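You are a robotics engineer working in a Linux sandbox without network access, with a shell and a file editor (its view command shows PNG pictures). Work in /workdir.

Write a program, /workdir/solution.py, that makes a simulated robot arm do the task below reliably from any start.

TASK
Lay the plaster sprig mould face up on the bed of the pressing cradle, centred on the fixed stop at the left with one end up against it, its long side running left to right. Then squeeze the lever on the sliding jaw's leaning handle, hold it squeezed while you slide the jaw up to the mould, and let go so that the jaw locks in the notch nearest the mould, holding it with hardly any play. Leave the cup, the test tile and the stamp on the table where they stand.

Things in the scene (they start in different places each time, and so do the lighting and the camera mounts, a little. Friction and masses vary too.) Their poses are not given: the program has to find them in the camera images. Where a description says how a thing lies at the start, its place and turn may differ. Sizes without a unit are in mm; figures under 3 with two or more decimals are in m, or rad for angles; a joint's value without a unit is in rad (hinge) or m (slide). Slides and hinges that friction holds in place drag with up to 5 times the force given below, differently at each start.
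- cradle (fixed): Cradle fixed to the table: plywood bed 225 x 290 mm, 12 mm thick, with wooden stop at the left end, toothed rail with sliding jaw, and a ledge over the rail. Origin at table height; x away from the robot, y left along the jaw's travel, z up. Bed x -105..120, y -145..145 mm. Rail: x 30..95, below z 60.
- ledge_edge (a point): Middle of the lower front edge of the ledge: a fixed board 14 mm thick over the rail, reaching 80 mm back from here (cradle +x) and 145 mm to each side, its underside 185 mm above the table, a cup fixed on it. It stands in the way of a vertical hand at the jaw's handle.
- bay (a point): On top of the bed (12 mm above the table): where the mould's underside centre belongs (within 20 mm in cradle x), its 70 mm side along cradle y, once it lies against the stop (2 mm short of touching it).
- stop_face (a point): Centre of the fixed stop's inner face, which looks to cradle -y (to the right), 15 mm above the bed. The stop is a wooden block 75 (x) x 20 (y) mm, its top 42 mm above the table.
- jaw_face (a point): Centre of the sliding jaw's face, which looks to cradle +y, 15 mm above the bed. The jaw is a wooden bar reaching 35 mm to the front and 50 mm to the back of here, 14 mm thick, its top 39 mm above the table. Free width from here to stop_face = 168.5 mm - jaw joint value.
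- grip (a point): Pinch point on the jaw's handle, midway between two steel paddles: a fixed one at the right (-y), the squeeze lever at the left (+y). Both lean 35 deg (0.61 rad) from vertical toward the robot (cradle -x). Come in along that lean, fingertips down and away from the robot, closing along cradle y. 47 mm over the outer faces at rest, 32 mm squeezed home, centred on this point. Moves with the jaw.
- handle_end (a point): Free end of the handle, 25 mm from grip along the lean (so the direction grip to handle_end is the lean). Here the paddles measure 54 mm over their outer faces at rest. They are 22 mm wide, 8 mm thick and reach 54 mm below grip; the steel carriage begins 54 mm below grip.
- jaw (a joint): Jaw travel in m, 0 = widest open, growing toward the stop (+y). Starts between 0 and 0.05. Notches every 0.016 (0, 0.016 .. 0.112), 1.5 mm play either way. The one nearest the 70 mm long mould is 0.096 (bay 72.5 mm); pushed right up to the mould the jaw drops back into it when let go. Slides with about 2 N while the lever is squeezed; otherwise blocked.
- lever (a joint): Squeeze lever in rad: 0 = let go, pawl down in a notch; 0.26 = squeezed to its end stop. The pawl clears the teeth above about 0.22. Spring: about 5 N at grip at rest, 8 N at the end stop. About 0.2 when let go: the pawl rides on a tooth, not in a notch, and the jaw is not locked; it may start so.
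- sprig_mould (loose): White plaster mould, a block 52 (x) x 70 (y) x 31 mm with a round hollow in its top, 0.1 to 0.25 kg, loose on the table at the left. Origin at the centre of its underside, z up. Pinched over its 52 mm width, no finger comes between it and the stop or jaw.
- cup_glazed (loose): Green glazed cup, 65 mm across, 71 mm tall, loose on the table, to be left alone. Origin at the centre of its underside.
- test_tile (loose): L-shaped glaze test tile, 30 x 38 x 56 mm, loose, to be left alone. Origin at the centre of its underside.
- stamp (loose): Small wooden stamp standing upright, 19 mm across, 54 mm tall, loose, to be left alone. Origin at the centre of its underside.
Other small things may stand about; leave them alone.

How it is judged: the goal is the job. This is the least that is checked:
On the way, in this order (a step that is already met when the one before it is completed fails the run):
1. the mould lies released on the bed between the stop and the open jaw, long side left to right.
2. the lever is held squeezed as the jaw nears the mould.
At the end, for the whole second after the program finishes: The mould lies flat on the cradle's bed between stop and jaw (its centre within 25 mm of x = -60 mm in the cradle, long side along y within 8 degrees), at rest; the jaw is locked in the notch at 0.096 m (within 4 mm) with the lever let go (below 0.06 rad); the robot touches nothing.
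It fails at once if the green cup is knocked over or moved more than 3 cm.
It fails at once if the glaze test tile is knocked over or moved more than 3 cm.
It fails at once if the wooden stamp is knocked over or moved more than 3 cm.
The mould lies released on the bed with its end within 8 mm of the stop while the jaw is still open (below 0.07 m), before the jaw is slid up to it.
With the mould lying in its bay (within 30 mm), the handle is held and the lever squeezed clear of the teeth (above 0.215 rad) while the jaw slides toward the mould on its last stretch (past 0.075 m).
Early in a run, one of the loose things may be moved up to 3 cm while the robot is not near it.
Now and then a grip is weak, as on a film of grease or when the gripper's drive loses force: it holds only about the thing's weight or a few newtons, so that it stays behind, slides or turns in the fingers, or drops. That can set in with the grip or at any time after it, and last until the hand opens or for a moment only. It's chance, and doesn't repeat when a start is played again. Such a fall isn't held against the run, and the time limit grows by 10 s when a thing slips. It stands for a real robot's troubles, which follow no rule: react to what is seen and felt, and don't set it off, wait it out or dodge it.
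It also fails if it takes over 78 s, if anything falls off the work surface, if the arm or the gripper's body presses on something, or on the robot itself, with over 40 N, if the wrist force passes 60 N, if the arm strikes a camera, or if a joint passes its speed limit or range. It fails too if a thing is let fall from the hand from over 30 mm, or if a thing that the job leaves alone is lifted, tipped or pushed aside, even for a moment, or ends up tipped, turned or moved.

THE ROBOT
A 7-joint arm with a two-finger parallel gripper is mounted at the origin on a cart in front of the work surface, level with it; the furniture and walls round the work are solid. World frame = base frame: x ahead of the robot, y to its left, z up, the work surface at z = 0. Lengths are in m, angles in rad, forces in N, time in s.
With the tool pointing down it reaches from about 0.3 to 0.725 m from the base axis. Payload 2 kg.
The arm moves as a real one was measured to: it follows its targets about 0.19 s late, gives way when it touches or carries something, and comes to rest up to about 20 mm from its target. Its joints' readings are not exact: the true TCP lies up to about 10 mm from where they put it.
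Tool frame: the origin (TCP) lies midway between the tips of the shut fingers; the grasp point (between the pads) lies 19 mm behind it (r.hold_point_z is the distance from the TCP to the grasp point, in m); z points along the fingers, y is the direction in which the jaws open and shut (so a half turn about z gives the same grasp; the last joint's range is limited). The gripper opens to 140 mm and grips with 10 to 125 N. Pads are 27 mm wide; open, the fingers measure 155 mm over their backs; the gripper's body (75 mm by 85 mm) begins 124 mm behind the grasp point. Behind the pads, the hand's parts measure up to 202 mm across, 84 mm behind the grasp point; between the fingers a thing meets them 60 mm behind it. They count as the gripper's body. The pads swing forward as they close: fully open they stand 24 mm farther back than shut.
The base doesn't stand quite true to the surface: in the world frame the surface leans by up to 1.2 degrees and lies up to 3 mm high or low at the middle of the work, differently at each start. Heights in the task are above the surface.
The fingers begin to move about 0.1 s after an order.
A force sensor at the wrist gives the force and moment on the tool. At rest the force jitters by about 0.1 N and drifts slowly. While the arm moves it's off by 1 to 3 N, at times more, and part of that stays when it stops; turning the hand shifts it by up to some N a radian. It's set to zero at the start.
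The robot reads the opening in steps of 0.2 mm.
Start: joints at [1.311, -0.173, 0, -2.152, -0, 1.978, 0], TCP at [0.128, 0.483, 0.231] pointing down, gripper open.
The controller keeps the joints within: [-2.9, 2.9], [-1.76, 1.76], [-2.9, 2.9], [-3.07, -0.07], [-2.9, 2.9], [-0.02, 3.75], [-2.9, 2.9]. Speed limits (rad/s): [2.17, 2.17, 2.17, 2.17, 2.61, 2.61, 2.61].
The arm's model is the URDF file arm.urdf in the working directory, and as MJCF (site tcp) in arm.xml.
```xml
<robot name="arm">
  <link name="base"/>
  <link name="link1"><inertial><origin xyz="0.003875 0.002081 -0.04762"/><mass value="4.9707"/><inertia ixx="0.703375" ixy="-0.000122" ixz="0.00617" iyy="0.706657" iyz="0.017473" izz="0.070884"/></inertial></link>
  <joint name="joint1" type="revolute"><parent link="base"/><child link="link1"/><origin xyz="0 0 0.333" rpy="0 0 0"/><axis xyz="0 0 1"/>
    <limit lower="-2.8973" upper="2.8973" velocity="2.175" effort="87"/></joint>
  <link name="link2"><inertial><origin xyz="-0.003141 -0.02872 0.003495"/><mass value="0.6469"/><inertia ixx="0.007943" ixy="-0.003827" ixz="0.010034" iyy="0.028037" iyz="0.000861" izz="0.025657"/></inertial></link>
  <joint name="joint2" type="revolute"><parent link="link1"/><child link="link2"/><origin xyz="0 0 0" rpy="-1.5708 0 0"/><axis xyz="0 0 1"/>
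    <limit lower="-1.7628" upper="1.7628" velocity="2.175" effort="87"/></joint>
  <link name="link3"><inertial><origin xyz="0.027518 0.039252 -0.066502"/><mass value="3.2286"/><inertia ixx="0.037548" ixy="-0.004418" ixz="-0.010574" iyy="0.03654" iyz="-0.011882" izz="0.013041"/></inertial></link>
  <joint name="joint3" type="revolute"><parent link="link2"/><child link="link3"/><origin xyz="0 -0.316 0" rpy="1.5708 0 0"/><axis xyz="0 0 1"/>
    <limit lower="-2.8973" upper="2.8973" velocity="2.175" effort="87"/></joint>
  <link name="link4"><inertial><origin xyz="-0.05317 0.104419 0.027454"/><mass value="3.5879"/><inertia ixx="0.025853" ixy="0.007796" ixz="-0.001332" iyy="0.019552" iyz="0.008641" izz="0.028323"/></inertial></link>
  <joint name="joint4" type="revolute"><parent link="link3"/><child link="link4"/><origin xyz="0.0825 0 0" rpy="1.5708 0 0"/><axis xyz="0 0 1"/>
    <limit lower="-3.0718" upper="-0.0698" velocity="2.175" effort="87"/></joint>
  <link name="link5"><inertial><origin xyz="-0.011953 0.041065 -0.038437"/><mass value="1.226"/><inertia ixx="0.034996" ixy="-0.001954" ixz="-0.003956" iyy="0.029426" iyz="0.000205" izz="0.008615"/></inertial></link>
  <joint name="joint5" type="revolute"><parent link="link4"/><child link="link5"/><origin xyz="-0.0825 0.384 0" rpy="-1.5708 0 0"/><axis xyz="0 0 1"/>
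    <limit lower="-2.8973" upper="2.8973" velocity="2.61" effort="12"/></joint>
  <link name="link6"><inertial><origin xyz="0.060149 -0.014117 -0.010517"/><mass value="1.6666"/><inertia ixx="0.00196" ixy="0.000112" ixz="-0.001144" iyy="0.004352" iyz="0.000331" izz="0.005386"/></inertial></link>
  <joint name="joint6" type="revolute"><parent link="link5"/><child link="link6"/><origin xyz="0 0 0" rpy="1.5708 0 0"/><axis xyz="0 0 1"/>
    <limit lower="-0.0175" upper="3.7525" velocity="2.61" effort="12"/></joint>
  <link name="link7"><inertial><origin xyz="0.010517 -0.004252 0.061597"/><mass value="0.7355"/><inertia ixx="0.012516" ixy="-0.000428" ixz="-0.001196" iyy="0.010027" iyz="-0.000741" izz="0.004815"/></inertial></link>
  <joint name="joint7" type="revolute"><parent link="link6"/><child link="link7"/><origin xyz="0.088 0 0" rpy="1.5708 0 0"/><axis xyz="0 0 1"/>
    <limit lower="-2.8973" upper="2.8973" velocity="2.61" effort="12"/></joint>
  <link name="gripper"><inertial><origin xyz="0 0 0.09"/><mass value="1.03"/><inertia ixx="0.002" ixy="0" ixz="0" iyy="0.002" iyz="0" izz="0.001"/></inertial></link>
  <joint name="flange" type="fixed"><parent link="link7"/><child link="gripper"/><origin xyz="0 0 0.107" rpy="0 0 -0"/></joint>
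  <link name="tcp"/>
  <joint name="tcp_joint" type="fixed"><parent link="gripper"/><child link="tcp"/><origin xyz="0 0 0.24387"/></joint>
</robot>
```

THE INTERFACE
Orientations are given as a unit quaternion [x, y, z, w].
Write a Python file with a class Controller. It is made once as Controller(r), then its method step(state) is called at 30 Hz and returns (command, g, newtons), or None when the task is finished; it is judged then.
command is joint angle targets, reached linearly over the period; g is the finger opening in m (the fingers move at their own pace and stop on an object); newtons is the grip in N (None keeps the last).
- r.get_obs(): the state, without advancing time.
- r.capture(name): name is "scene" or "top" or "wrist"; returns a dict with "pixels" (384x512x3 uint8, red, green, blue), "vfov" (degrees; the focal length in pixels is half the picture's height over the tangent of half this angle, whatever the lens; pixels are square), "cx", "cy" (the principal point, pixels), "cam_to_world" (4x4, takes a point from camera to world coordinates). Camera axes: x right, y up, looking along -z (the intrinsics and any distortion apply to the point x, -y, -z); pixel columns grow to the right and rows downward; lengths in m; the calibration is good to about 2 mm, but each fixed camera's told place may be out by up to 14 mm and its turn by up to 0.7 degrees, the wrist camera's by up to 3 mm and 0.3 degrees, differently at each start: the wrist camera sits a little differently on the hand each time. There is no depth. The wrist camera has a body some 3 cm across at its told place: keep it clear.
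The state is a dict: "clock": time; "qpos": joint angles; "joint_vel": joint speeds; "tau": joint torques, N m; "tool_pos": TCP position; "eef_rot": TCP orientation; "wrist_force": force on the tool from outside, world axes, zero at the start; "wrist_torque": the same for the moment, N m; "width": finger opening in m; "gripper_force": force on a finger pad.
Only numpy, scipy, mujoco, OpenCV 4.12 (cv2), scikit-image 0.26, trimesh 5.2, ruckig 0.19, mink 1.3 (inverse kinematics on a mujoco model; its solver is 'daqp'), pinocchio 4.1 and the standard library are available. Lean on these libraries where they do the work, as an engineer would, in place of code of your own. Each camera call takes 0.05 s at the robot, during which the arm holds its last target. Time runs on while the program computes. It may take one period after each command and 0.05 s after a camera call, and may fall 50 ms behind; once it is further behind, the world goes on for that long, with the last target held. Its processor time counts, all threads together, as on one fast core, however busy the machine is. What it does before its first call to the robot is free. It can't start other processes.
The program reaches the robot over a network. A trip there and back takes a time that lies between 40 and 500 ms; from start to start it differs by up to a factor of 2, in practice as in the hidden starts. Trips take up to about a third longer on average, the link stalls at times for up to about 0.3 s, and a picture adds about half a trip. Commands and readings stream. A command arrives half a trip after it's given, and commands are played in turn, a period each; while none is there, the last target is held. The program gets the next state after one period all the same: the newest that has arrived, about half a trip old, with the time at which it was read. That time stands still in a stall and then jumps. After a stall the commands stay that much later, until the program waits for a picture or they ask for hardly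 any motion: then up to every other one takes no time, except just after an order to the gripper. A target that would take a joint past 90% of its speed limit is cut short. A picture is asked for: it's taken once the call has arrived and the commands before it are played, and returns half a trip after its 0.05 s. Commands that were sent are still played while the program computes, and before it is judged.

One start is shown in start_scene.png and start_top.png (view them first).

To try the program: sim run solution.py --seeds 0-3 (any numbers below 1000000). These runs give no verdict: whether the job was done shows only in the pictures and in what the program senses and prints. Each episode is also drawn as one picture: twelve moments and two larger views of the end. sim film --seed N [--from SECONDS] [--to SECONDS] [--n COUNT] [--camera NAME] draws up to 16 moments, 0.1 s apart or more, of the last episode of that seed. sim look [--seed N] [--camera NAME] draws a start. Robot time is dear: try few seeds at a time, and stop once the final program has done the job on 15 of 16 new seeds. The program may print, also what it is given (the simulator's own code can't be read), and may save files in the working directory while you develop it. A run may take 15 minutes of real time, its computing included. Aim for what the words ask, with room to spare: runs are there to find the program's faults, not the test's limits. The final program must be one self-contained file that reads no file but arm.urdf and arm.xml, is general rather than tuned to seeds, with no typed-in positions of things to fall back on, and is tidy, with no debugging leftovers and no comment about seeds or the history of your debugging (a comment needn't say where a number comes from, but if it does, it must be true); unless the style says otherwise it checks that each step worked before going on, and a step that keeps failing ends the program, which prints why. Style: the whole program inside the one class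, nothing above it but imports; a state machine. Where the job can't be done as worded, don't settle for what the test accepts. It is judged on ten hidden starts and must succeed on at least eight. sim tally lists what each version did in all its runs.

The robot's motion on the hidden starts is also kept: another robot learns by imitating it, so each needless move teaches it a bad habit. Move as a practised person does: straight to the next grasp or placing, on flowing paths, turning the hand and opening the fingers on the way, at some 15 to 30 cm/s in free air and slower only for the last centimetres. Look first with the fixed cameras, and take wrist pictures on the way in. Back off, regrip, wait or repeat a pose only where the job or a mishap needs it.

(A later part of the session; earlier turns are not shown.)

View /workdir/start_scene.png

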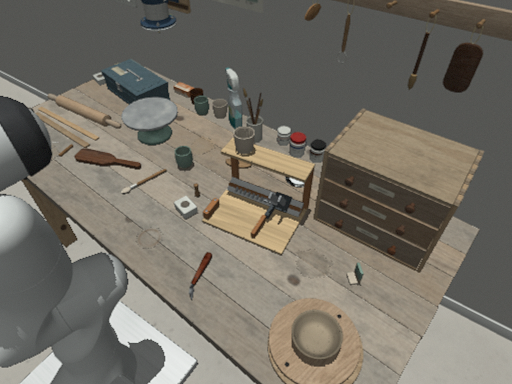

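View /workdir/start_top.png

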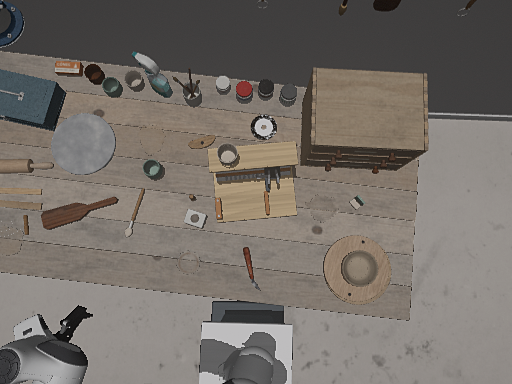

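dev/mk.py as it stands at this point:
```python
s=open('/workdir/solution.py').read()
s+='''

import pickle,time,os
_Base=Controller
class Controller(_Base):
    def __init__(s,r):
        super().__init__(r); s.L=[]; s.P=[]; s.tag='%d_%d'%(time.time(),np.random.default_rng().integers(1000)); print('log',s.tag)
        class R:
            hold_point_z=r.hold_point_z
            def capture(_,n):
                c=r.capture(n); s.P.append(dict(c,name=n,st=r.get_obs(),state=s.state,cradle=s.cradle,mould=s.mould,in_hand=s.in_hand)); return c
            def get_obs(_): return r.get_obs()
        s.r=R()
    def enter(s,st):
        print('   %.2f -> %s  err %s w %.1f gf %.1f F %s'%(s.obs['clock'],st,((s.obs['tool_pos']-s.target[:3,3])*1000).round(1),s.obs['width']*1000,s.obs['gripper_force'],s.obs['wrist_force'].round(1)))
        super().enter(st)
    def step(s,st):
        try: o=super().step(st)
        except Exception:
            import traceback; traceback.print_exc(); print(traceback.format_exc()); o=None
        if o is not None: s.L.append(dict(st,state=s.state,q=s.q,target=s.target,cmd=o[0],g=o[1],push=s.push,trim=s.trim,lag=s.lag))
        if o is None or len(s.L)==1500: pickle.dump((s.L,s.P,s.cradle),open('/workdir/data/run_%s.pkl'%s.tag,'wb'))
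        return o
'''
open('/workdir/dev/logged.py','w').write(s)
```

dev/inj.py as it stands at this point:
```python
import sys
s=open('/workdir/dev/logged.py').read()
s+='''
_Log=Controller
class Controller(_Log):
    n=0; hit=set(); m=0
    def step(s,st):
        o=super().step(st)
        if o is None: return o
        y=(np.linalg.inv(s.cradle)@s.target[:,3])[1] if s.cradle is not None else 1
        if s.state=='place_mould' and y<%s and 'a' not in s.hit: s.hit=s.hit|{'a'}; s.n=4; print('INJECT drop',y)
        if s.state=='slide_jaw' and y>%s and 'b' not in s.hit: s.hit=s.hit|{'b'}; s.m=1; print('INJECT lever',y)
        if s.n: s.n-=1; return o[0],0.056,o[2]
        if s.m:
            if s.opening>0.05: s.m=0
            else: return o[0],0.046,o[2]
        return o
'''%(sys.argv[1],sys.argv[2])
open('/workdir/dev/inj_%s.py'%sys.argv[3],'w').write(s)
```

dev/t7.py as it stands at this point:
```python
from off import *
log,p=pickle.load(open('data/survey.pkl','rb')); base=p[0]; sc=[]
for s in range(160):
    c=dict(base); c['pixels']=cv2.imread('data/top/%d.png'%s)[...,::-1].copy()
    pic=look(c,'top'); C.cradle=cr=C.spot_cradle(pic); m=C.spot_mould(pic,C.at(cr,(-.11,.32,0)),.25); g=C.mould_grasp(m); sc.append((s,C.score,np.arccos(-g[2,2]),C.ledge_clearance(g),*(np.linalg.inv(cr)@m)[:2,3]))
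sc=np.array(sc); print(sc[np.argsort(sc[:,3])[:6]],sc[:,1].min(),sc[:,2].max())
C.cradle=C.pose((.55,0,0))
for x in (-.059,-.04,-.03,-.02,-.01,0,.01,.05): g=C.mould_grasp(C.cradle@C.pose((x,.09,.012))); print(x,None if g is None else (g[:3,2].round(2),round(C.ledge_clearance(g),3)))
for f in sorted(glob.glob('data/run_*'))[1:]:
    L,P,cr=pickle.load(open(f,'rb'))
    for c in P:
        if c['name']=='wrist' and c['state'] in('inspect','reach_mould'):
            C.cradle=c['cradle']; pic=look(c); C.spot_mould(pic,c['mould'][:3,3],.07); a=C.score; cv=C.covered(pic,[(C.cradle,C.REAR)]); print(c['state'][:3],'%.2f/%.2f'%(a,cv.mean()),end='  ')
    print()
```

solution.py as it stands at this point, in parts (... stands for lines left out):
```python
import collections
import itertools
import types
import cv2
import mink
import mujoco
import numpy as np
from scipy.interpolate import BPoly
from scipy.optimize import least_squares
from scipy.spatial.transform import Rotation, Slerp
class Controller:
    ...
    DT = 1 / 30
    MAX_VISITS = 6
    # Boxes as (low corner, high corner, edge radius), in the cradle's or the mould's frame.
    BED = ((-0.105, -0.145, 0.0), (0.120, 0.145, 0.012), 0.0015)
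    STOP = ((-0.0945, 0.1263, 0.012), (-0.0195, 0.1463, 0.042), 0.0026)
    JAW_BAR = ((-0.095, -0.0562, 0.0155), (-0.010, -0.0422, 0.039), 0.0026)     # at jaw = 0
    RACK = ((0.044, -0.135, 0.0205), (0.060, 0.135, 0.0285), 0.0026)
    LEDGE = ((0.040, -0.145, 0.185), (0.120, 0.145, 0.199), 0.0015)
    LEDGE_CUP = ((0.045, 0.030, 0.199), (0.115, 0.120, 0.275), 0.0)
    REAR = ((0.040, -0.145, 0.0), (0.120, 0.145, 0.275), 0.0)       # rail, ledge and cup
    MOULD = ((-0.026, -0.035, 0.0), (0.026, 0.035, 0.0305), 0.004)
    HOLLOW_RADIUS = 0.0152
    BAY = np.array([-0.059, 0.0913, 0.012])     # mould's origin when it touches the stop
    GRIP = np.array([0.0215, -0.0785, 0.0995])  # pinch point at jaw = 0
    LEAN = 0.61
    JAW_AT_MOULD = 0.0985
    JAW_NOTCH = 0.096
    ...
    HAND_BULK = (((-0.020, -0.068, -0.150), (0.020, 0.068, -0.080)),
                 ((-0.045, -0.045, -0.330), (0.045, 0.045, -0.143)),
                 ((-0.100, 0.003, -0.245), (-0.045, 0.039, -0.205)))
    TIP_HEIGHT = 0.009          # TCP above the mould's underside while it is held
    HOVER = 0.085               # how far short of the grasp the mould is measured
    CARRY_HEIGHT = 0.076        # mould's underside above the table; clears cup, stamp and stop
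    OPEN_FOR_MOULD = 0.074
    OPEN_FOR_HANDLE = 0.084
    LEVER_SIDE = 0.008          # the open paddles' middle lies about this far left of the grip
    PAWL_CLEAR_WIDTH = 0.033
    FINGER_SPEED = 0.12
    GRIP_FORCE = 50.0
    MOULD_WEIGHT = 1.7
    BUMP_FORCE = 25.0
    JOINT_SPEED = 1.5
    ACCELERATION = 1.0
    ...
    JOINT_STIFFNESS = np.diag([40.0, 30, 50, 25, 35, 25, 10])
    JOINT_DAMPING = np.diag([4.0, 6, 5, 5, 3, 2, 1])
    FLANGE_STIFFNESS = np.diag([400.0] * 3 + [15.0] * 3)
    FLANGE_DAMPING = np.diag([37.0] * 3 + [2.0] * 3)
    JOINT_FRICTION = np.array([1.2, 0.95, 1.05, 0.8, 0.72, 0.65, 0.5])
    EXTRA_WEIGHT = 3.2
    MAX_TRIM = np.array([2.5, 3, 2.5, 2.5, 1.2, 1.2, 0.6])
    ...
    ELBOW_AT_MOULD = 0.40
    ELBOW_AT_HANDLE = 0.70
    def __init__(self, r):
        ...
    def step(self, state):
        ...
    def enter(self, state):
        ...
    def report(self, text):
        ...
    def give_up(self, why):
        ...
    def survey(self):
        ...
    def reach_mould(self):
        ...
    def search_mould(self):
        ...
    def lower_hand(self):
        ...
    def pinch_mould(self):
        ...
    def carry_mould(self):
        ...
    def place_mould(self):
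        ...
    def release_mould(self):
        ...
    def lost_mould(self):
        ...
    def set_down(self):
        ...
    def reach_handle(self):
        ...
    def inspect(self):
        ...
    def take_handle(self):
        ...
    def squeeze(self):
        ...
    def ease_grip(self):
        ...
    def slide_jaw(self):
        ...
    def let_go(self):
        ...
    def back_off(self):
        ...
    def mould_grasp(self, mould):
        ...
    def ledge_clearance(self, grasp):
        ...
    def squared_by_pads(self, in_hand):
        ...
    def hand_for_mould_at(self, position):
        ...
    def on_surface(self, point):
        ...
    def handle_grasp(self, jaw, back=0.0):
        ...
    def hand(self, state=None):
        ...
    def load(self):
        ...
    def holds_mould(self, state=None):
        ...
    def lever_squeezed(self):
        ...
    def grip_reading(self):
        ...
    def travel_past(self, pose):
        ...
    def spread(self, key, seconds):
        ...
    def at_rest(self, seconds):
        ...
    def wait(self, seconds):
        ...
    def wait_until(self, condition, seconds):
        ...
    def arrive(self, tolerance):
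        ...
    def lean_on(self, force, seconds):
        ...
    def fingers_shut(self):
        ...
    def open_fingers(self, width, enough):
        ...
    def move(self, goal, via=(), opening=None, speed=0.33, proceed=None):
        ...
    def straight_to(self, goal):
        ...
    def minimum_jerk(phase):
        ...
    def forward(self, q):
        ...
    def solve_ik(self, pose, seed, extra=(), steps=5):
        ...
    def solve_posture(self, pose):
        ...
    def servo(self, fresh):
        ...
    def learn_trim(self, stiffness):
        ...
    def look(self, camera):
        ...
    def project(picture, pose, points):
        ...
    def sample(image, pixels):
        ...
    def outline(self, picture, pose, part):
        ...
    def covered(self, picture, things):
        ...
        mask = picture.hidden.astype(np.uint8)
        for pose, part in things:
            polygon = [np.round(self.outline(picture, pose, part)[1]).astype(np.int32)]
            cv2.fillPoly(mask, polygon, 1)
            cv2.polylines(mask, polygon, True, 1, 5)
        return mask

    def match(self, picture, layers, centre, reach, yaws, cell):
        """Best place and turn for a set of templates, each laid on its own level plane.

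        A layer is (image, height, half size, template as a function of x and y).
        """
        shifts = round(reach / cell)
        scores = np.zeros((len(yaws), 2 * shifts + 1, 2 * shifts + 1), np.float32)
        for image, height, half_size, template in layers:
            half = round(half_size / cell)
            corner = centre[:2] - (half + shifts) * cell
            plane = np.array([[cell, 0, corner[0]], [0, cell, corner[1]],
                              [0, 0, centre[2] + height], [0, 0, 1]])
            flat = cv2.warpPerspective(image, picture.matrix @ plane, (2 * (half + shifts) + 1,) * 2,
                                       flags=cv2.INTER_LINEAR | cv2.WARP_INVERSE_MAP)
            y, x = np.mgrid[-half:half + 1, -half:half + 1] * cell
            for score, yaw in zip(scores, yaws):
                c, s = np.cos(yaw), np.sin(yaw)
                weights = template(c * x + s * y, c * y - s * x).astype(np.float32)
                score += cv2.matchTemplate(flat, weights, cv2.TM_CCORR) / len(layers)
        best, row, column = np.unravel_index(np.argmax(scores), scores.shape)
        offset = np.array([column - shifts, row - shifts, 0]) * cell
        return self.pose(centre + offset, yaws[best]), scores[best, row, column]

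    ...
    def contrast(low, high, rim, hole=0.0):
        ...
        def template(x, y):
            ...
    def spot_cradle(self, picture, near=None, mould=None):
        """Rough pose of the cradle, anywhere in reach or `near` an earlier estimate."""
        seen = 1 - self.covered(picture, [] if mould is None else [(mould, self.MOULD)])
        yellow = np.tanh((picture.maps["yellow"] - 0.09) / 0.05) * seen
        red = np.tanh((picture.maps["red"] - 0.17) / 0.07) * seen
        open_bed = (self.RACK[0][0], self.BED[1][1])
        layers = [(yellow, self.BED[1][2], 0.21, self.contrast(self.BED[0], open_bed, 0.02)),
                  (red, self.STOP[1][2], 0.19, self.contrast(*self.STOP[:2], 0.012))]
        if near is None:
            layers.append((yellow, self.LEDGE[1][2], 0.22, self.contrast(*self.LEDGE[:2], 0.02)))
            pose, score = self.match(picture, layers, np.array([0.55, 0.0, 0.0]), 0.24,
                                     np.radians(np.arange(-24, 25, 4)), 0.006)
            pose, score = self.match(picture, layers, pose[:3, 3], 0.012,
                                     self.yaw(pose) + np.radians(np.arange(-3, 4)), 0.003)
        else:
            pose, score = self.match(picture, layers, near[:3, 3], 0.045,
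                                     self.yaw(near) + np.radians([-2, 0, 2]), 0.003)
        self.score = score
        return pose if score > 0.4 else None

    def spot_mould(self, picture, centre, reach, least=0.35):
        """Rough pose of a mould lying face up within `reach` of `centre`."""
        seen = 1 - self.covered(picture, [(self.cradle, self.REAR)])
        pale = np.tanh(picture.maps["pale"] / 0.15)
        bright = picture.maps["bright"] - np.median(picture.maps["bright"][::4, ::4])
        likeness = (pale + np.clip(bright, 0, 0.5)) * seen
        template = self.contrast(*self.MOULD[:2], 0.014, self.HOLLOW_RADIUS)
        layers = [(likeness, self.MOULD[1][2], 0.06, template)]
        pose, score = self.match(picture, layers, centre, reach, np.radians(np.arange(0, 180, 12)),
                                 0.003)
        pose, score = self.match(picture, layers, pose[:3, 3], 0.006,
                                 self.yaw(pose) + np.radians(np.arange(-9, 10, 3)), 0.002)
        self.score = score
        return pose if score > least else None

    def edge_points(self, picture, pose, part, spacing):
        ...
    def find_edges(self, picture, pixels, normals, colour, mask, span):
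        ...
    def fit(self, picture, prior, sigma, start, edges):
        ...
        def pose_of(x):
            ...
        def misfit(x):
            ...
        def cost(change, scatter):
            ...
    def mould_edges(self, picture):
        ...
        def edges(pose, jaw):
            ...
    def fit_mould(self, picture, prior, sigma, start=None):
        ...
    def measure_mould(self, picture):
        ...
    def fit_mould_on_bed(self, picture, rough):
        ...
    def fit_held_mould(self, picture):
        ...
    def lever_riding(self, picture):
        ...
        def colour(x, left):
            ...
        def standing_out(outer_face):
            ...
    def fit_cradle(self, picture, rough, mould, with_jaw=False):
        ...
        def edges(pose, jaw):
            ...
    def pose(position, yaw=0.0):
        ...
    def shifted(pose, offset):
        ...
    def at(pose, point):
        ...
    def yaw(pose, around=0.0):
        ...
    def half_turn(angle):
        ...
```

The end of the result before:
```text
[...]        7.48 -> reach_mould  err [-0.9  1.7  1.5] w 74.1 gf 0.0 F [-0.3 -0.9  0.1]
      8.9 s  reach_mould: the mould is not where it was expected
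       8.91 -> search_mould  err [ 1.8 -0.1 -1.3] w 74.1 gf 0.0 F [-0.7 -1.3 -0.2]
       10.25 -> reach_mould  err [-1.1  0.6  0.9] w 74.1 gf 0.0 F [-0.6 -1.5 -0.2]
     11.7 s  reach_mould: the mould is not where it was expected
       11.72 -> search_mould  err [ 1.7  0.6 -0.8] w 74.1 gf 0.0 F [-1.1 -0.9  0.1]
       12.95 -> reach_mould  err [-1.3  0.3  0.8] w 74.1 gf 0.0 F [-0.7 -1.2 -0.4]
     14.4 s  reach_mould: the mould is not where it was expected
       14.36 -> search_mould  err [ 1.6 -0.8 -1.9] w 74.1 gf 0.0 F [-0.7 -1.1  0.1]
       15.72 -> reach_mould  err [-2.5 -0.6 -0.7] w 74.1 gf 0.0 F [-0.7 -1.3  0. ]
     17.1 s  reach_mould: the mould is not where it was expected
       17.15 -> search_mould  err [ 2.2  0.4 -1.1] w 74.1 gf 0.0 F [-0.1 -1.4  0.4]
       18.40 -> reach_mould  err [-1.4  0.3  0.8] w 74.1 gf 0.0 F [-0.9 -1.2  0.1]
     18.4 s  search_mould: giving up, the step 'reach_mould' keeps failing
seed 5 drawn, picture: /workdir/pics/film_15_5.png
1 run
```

```bash
cd /workdir; python - <<'E'
s=open('solution.py').read()
def rep(a,b):
    global s
    assert a in s,a
    s=s.replace(a,b)
rep("    REAR = ((0.040, -0.145, 0.0), (0.120, 0.145, 0.275), 0.0)       # rail, ledge and cup\n","")
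rep("        seen = 1 - self.covered(picture, [(self.cradle, self.REAR)])\n","")
rep("(pale + np.clip(bright, 0, 0.5)) * seen","(pale + np.clip(bright, 0, 0.5)) * ~picture.hidden")
rep("def match(self, picture, layers, centre, reach, yaws, cell):","def match(self, picture, layers, centre, reach, yaws, cell, barred=None):")
rep('''        A layer is (image, height, half size, template as a function of x and y).
''','''        A layer is (image, height, half size, template as a function of x and y);
        `barred(x, y)` rules places out.
''')
rep("        best, row, column =","        if barred is not None:\n            y, x = np.mgrid[-shifts:shifts + 1, -shifts:shifts + 1] * cell\n            scores[:, barred(centre[0] + x, centre[1] + y)] = -1\n        best, row, column =")
i=s.index("        pose, score = self.match(picture, layers, centre, reach, np.radians(np.arange(0, 180"); j=s.index("        self.score = score\n        return pose if score > least")
s=s[:i]+'''
        def at_the_back(x, y):
            """Where the rail, the ledge and what stands on it or behind it would be mistaken."""
            x, y = np.tensordot(np.linalg.inv(self.cradle)[:2, [0, 1, 3]], [x, y, np.ones_like(x)], 1)
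            return x > np.where(y < 0.21, 0.02, 0.14)

        pose, _ = self.match(picture, layers, centre, reach, np.radians(np.arange(0, 180, 12)), 0.003,
                             at_the_back)
        pose, score = self.match(picture, layers, pose[:3, 3], 0.006,
                                 self.yaw(pose) + np.radians(np.arange(-9, 10, 3)), 0.002, at_the_back)
'''+s[j:]
open('solution.py','w').write(s)
E
cd dev; sed -i "s/cv=C.covered(pic,\[(C.cradle,C.REAR)\]); print(c\['state'\]\[:3\],'%.2f\/%.2f'%(a,cv.mean()),end='  ')/C.mould,C.in_hand=c['mould'],c['in_hand']; print(c['state'][:3],'%.2f'%a,desc(C.measure_mould(pic)) if c['state'][0]=='r' else '',end='  ')/" t7.py; python t7.py
```

```text
[[136.       1.1013   0.       0.0152   0.0008   0.2405]
 [ 73.       0.9032   0.       0.0188  -0.0164   0.2462]
 [ 99.       1.2682   0.       0.0193  -0.0004   0.2431]
 [ 25.       0.9558   0.       0.0243   0.0472   0.2648]
 [ 44.       0.9744   0.       0.0269  -0.0044   0.2668]
 [ 54.       1.0562   0.       0.0288  -0.0362   0.2527]] 0.5737472176551819 0.0
-0.059 (array([ 0.,  0., -1.]), np.float64(0.031))
-0.04 (array([ 0.,  0., -1.]), np.float64(0.012))
-0.03 (array([ 0.08,  0.  , -1.  ]), np.float64(0.015))
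-0.02 (array([ 0.16,  0.  , -0.99]), np.float64(0.017))
-0.01 (array([ 0.24,  0.  , -0.97]), np.float64(0.02))
0 (array([ 0.24,  0.  , -0.97]), np.float64(0.01))
0.01 None
0.05 None
rea 1.11 [528.1 238.2  -0.8] [  0.1   0.  131.6]  ins 1.27   ins 1.39   
rea 0.68 [410.7 370.3   8.5] [-0.1 -0.1 40.7]  ins 1.23   ins 1.33   ins 1.33   ins 1.33   ins 1.33   
rea 0.72 [462.5 235.1   5.8] [  0.   -0.  138.2]  ins 1.37   ins 1.43   
rea 1.08 [527.2 229.9  -4.1] [ 0.  -0.  37.5]  ins 1.25   ins 1.26   
rea 0.87 [574.  287.   -0.9] [-0.1 -0.  23.2]  rea 0.83 [577.8 287.5   0.2] [-0.1 -0.  25.8]  rea 0.83 [581.6 288.9   0.2] [-0.1 -0.  25.7]  ins 1.23   ins 1.37   
rea 0.94 [598.  232.2  -2.1] [  0.    0.  159.7]  ins 0.84   ins 0.93   
rea 0.63 [447.  282.9  -1.1] [-0.1 -0.  12.3]  rea 0.95 [522.1  -4.3  13.2] [-0.1 -0.  12.4]  ins 1.22   ins 1.21   
rea 0.70 [378.1 327.   -0.7] [  0.    0.  161.2]  rea 0.65 [365.6 326.6  -0.7] [ -0.    0.  134.1]  rea 1.26 [445.3  87.   10.2] [ 0. -0.  2.]  rea 0.99 [444.3  85.4  13. ] [-0.  -0.1  2.1]  rea 0.99 [444.2  85.8  12.2] [-0.  -0.   2.2]  ins 1.35   ins 1.22   
rea 0.99 [483.9 277.5  -2.2] [ 0.   0.  34.3]  rea 0.93 [458.8 289.1   0.4] [-0.  -0.  34.7]  rea 0.92 [458.7 289.    0.7] [-0.1 -0.  34.8]  rea 0.92 [458.6 289.    0.5] [-0.1 -0.  34.6]  rea 0.92 [458.7 288.9   0.9] [-0.  -0.  34.8]  rea 0.93 [458.7 288.9   0.9] [-0. -0. 35.]
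```

```bash
cd /workdir; python dev/mk.py; python dev/inj.py 0.20 -0.02 a; python dev/inj.py 0.135 1 b; F="-> \(lower\|pinch\|release\|take\|back\|let\)"; sim run dev/inj_a.py --seeds 5 | grep -v -- "$F"; sim run dev/inj_b.py --seeds 6-7| grep -v -- "$F"
```

```text
seed 5: ran (27.46 s, 0.15 s of it while the program computed)
  peaks (forces smoothed over 0.04 s; joint_speed as a share of its limit): {'wrist_N': 13.66, 'joint_speed': 0.66}
  printed:
    log 1799221714_440
       0.46 -> reach_mould  err [0. 0. 0.] w 140.1 gf 0.0 F [ 0.1 -0.   0.1]
       5.41 -> carry_mould  err [2.  0.9 0.2] w 50.3 gf 50.3 F [-0.8 -1.   2.9]
       6.88 -> place_mould  err [-0.4 -2.3  0.1] w 50.3 gf 49.9 F [-0.1  0.2 -2.1]
    INJECT drop 0.19729458975282396
       7.67 -> lost_mould  err [ 4.5 40.3  8.7] w 29.5 gf 0.0 F [-0.2  0.3  0.1]
      7.7 s  lost_mould: the mould slipped out (29.5 mm, 0 N)
       7.70 -> reach_mould  err [ 4.8 34.6  8.6] w 23.2 gf 0.0 F [ 0.4 -0.5  0.2]
       10.95 -> carry_mould  err [ 4.1 -0.8  1. ] w 50.7 gf 49.9 F [ 0.3 -0.7  3.1]
       12.48 -> place_mould  err [-2.9  2.5 -0.6] w 50.7 gf 49.4 F [-0.1 -0.5 -2.2]
       15.50 -> reach_handle  err [ 1.7 -4.8  3. ] w 54.6 gf 0.0 F [-0.3 -2.   0.7]
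       16.98 -> inspect  err [ -6.8  47.9 -12.7] w 84.0 gf 0.0 F [ 0.6 -0.6  3. ]
     17.4 s  inspect: mould +4.1 mm off centre, 0.9 mm from the stop, -0.5 deg askew; jaw at -0.3 mm, pawl in a notch
       18.73 -> squeeze  err [-0.   3.1  4.5] w 84.0 gf 0.0 F [ 0.5 -0.8 -0.4]
       19.63 -> slide_jaw  err [ 0.5 -1.7  2.8] w 29.9 gf 48.6 F [-3.3 -2.   1.4]
    INJECT lever -0.019050725414997007
       21.18 -> ease_grip  err [  0.9 -24.7   2.7] w 46.0 gf 8.7 F [  5.5 -11.8  -3.7]
     21.2 s  ease_grip: the lever is not held home (46.0 mm, 9 N)
       21.69 -> squeeze  err [3.3 7.8 2.3] w 83.4 gf 0.0 F [ 0.3  0.5 -0. ]
       22.63 -> slide_jaw  err [0.1 0.5 3.7] w 29.7 gf 48.6 F [-3.4 -0.6  3.5]
       25.54 -> inspect  err [ 17.3  -9.  -15.8] w 84.0 gf 0.0 F [-0.7 -0.4  0.9]
     26.0 s  inspect: mould +4.1 mm off centre, 0.3 mm from the stop, -0.5 deg askew; jaw at 96.0 mm, pawl in a notch
     26.0 s  inspect: mould clamped
       26.00 -> done  err [-0.5 -3.4  2.4] w 84.0 gf 0.0 F [ 0.  -0.7 -0. ]
seed 5 drawn, picture: /workdir/pics/film_16_5.png
1 run
seed 6: ran (25.89 s, 0.1 s of it while the program computed)
  peaks (forces smoothed over 0.04 s; joint_speed as a share of its limit): {'wrist_N': 13.94, 'joint_speed': 0.68}
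  printed:
    log 1799221810_957
       0.27 -> reach_mould  err [-0.  0.  0.] w 140.1 gf 0.0 F [-0.1  0.2  0.1]
       4.98 -> carry_mould  err [2.4 1.2 0.4] w 49.9 gf 50.5 F [-0.5 -0.5  1.9]
       6.44 -> place_mould  err [ 1.1 -1.8  1.1] w 49.9 gf 50.1 F [-1.   0.3 -1.1]
    INJECT drop 0.12876117915471047
       7.61 -> lost_mould  err [ 3.   5.  18.1] w 31.6 gf 0.0 F [-0.7 -1.3  0.1]
      7.6 s  lost_mould: the mould slipped out (31.6 mm, 0 N)
       7.64 -> reach_mould  err [ 2.4  2.6 16.2] w 23.2 gf 0.0 F [-0.1 -1.1 -0.4]
       11.02 -> carry_mould  err [2.3 0.1 0.7] w 49.9 gf 50.5 F [-0.4 -0.3  1.7]
       12.88 -> place_mould  err [ 2.1 -1.2  0.3] w 49.9 gf 50.2 F [-0.9  0.3 -1.5]
       15.97 -> reach_handle  err [ 1.9 -3.3  5.1] w 58.0 gf 0.0 F [-0.4 -0.1  0.9]
       17.49 -> inspect  err [-12.2  43.9 -13.9] w 84.0 gf 0.0 F [ 2.6 -0.5  1.4]
     18.0 s  inspect: mould +4.6 mm off centre, 0.3 mm from the stop, -0.1 deg askew; jaw at 46.2 mm, pawl in a notch
       19.29 -> squeeze  err [0.2 2.5 4.2] w 84.0 gf 0.0 F [ 1.3 -2.1  1.1]
       20.43 -> slide_jaw  err [ 0.1 -0.6  3. ] w 29.5 gf 48.7 F [-0.6 -1.9  3.5]
       23.93 -> inspect  err [ 27.8  -8.5 -30.4] w 84.0 gf 0.0 F [ 1.5 -2.1  2. ]
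     24.4 s  inspect: mould +4.8 mm off centre, 0.1 mm from the stop, +0.2 deg askew; jaw at 96.2 mm, pawl in a notch
     24.4 s  inspect: mould clamped
       24.44 -> done  err [-1.  -4.8  1.4] w 84.0 gf 0.0 F [ 1.1 -2.9  1.3]
seed 7: ran (25.44 s, 0.1 s of it while the program computed)
  peaks (forces smoothed over 0.04 s; joint_speed as a share of its limit): {'wrist_N': 13.32, 'joint_speed': 0.62}
  printed:
    log 1799221810_450
       0.26 -> reach_mould  err [-0.  0.  0.] w 140.1 gf 0.0 F [ 0.   0.1 -0.3]
       4.80 -> carry_mould  err [2.5 1.  0.1] w 49.9 gf 50.2 F [-0.4  0.   1.9]
       6.45 -> place_mould  err [-1.4  1.   1. ] w 49.9 gf 49.9 F [ 0.   0.4 -1.4]
    INJECT drop 0.13438935687851178
       7.54 -> lost_mould  err [ 3.   9.1 14.8] w 27.5 gf 0.0 F [-0.7 -0.4  0.3]
      7.5 s  lost_mould: the mould slipped out (27.5 mm, 0 N)
       7.58 -> reach_mould  err [ 2.3  5.9 13.2] w 19.1 gf 0.0 F [-0.2 -0.3  0.5]
       10.77 -> carry_mould  err [ 1.8 -1.   0.6] w 49.9 gf 50.6 F [0.1 0.3 2. ]
       12.63 -> place_mould  err [-1.1  4.1  0.3] w 49.9 gf 50.3 F [-0.2  0.4 -2.1]
       15.66 -> reach_handle  err [ 3.7 -5.6  4.5] w 58.0 gf 0.0 F [-0.1 -1.2  0.8]
       17.16 -> inspect  err [-1.3 24.2 -1.6] w 84.0 gf 0.0 F [-1.3 -4.1  2.4]
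     17.6 s  inspect: mould +5.7 mm off centre, 1.1 mm from the stop, +0.1 deg askew; jaw at 12.5 mm, pawl in a notch
       18.85 -> squeeze  err [-0.6  2.8  3.6] w 84.0 gf 0.0 F [ 0.  -1.6  0.2]
       19.78 -> slide_jaw  err [ 0.4 -0.7  1.7] w 29.9 gf 48.6 F [-6.3 -1.6  2.7]
       23.57 -> inspect  err [ 19.3 -10.8 -21. ] w 84.0 gf 0.0 F [-1.2 -1.9  1.8]
     24.0 s  inspect: mould +5.9 mm off centre, 0.4 mm from the stop, +0.1 deg askew; jaw at 95.6 mm, pawl in a notch
     24.0 s  inspect: mould clamped
       23.98 -> done  err [-0.9 -3.4  2. ] w 84.0 gf 0.0 F [-1.3 -1.5 -0.1]
seed 6 drawn, picture: /workdir/pics/film_18_6.png
seed 7 drawn, picture: /workdir/pics/film_18_7.png
2 run
```

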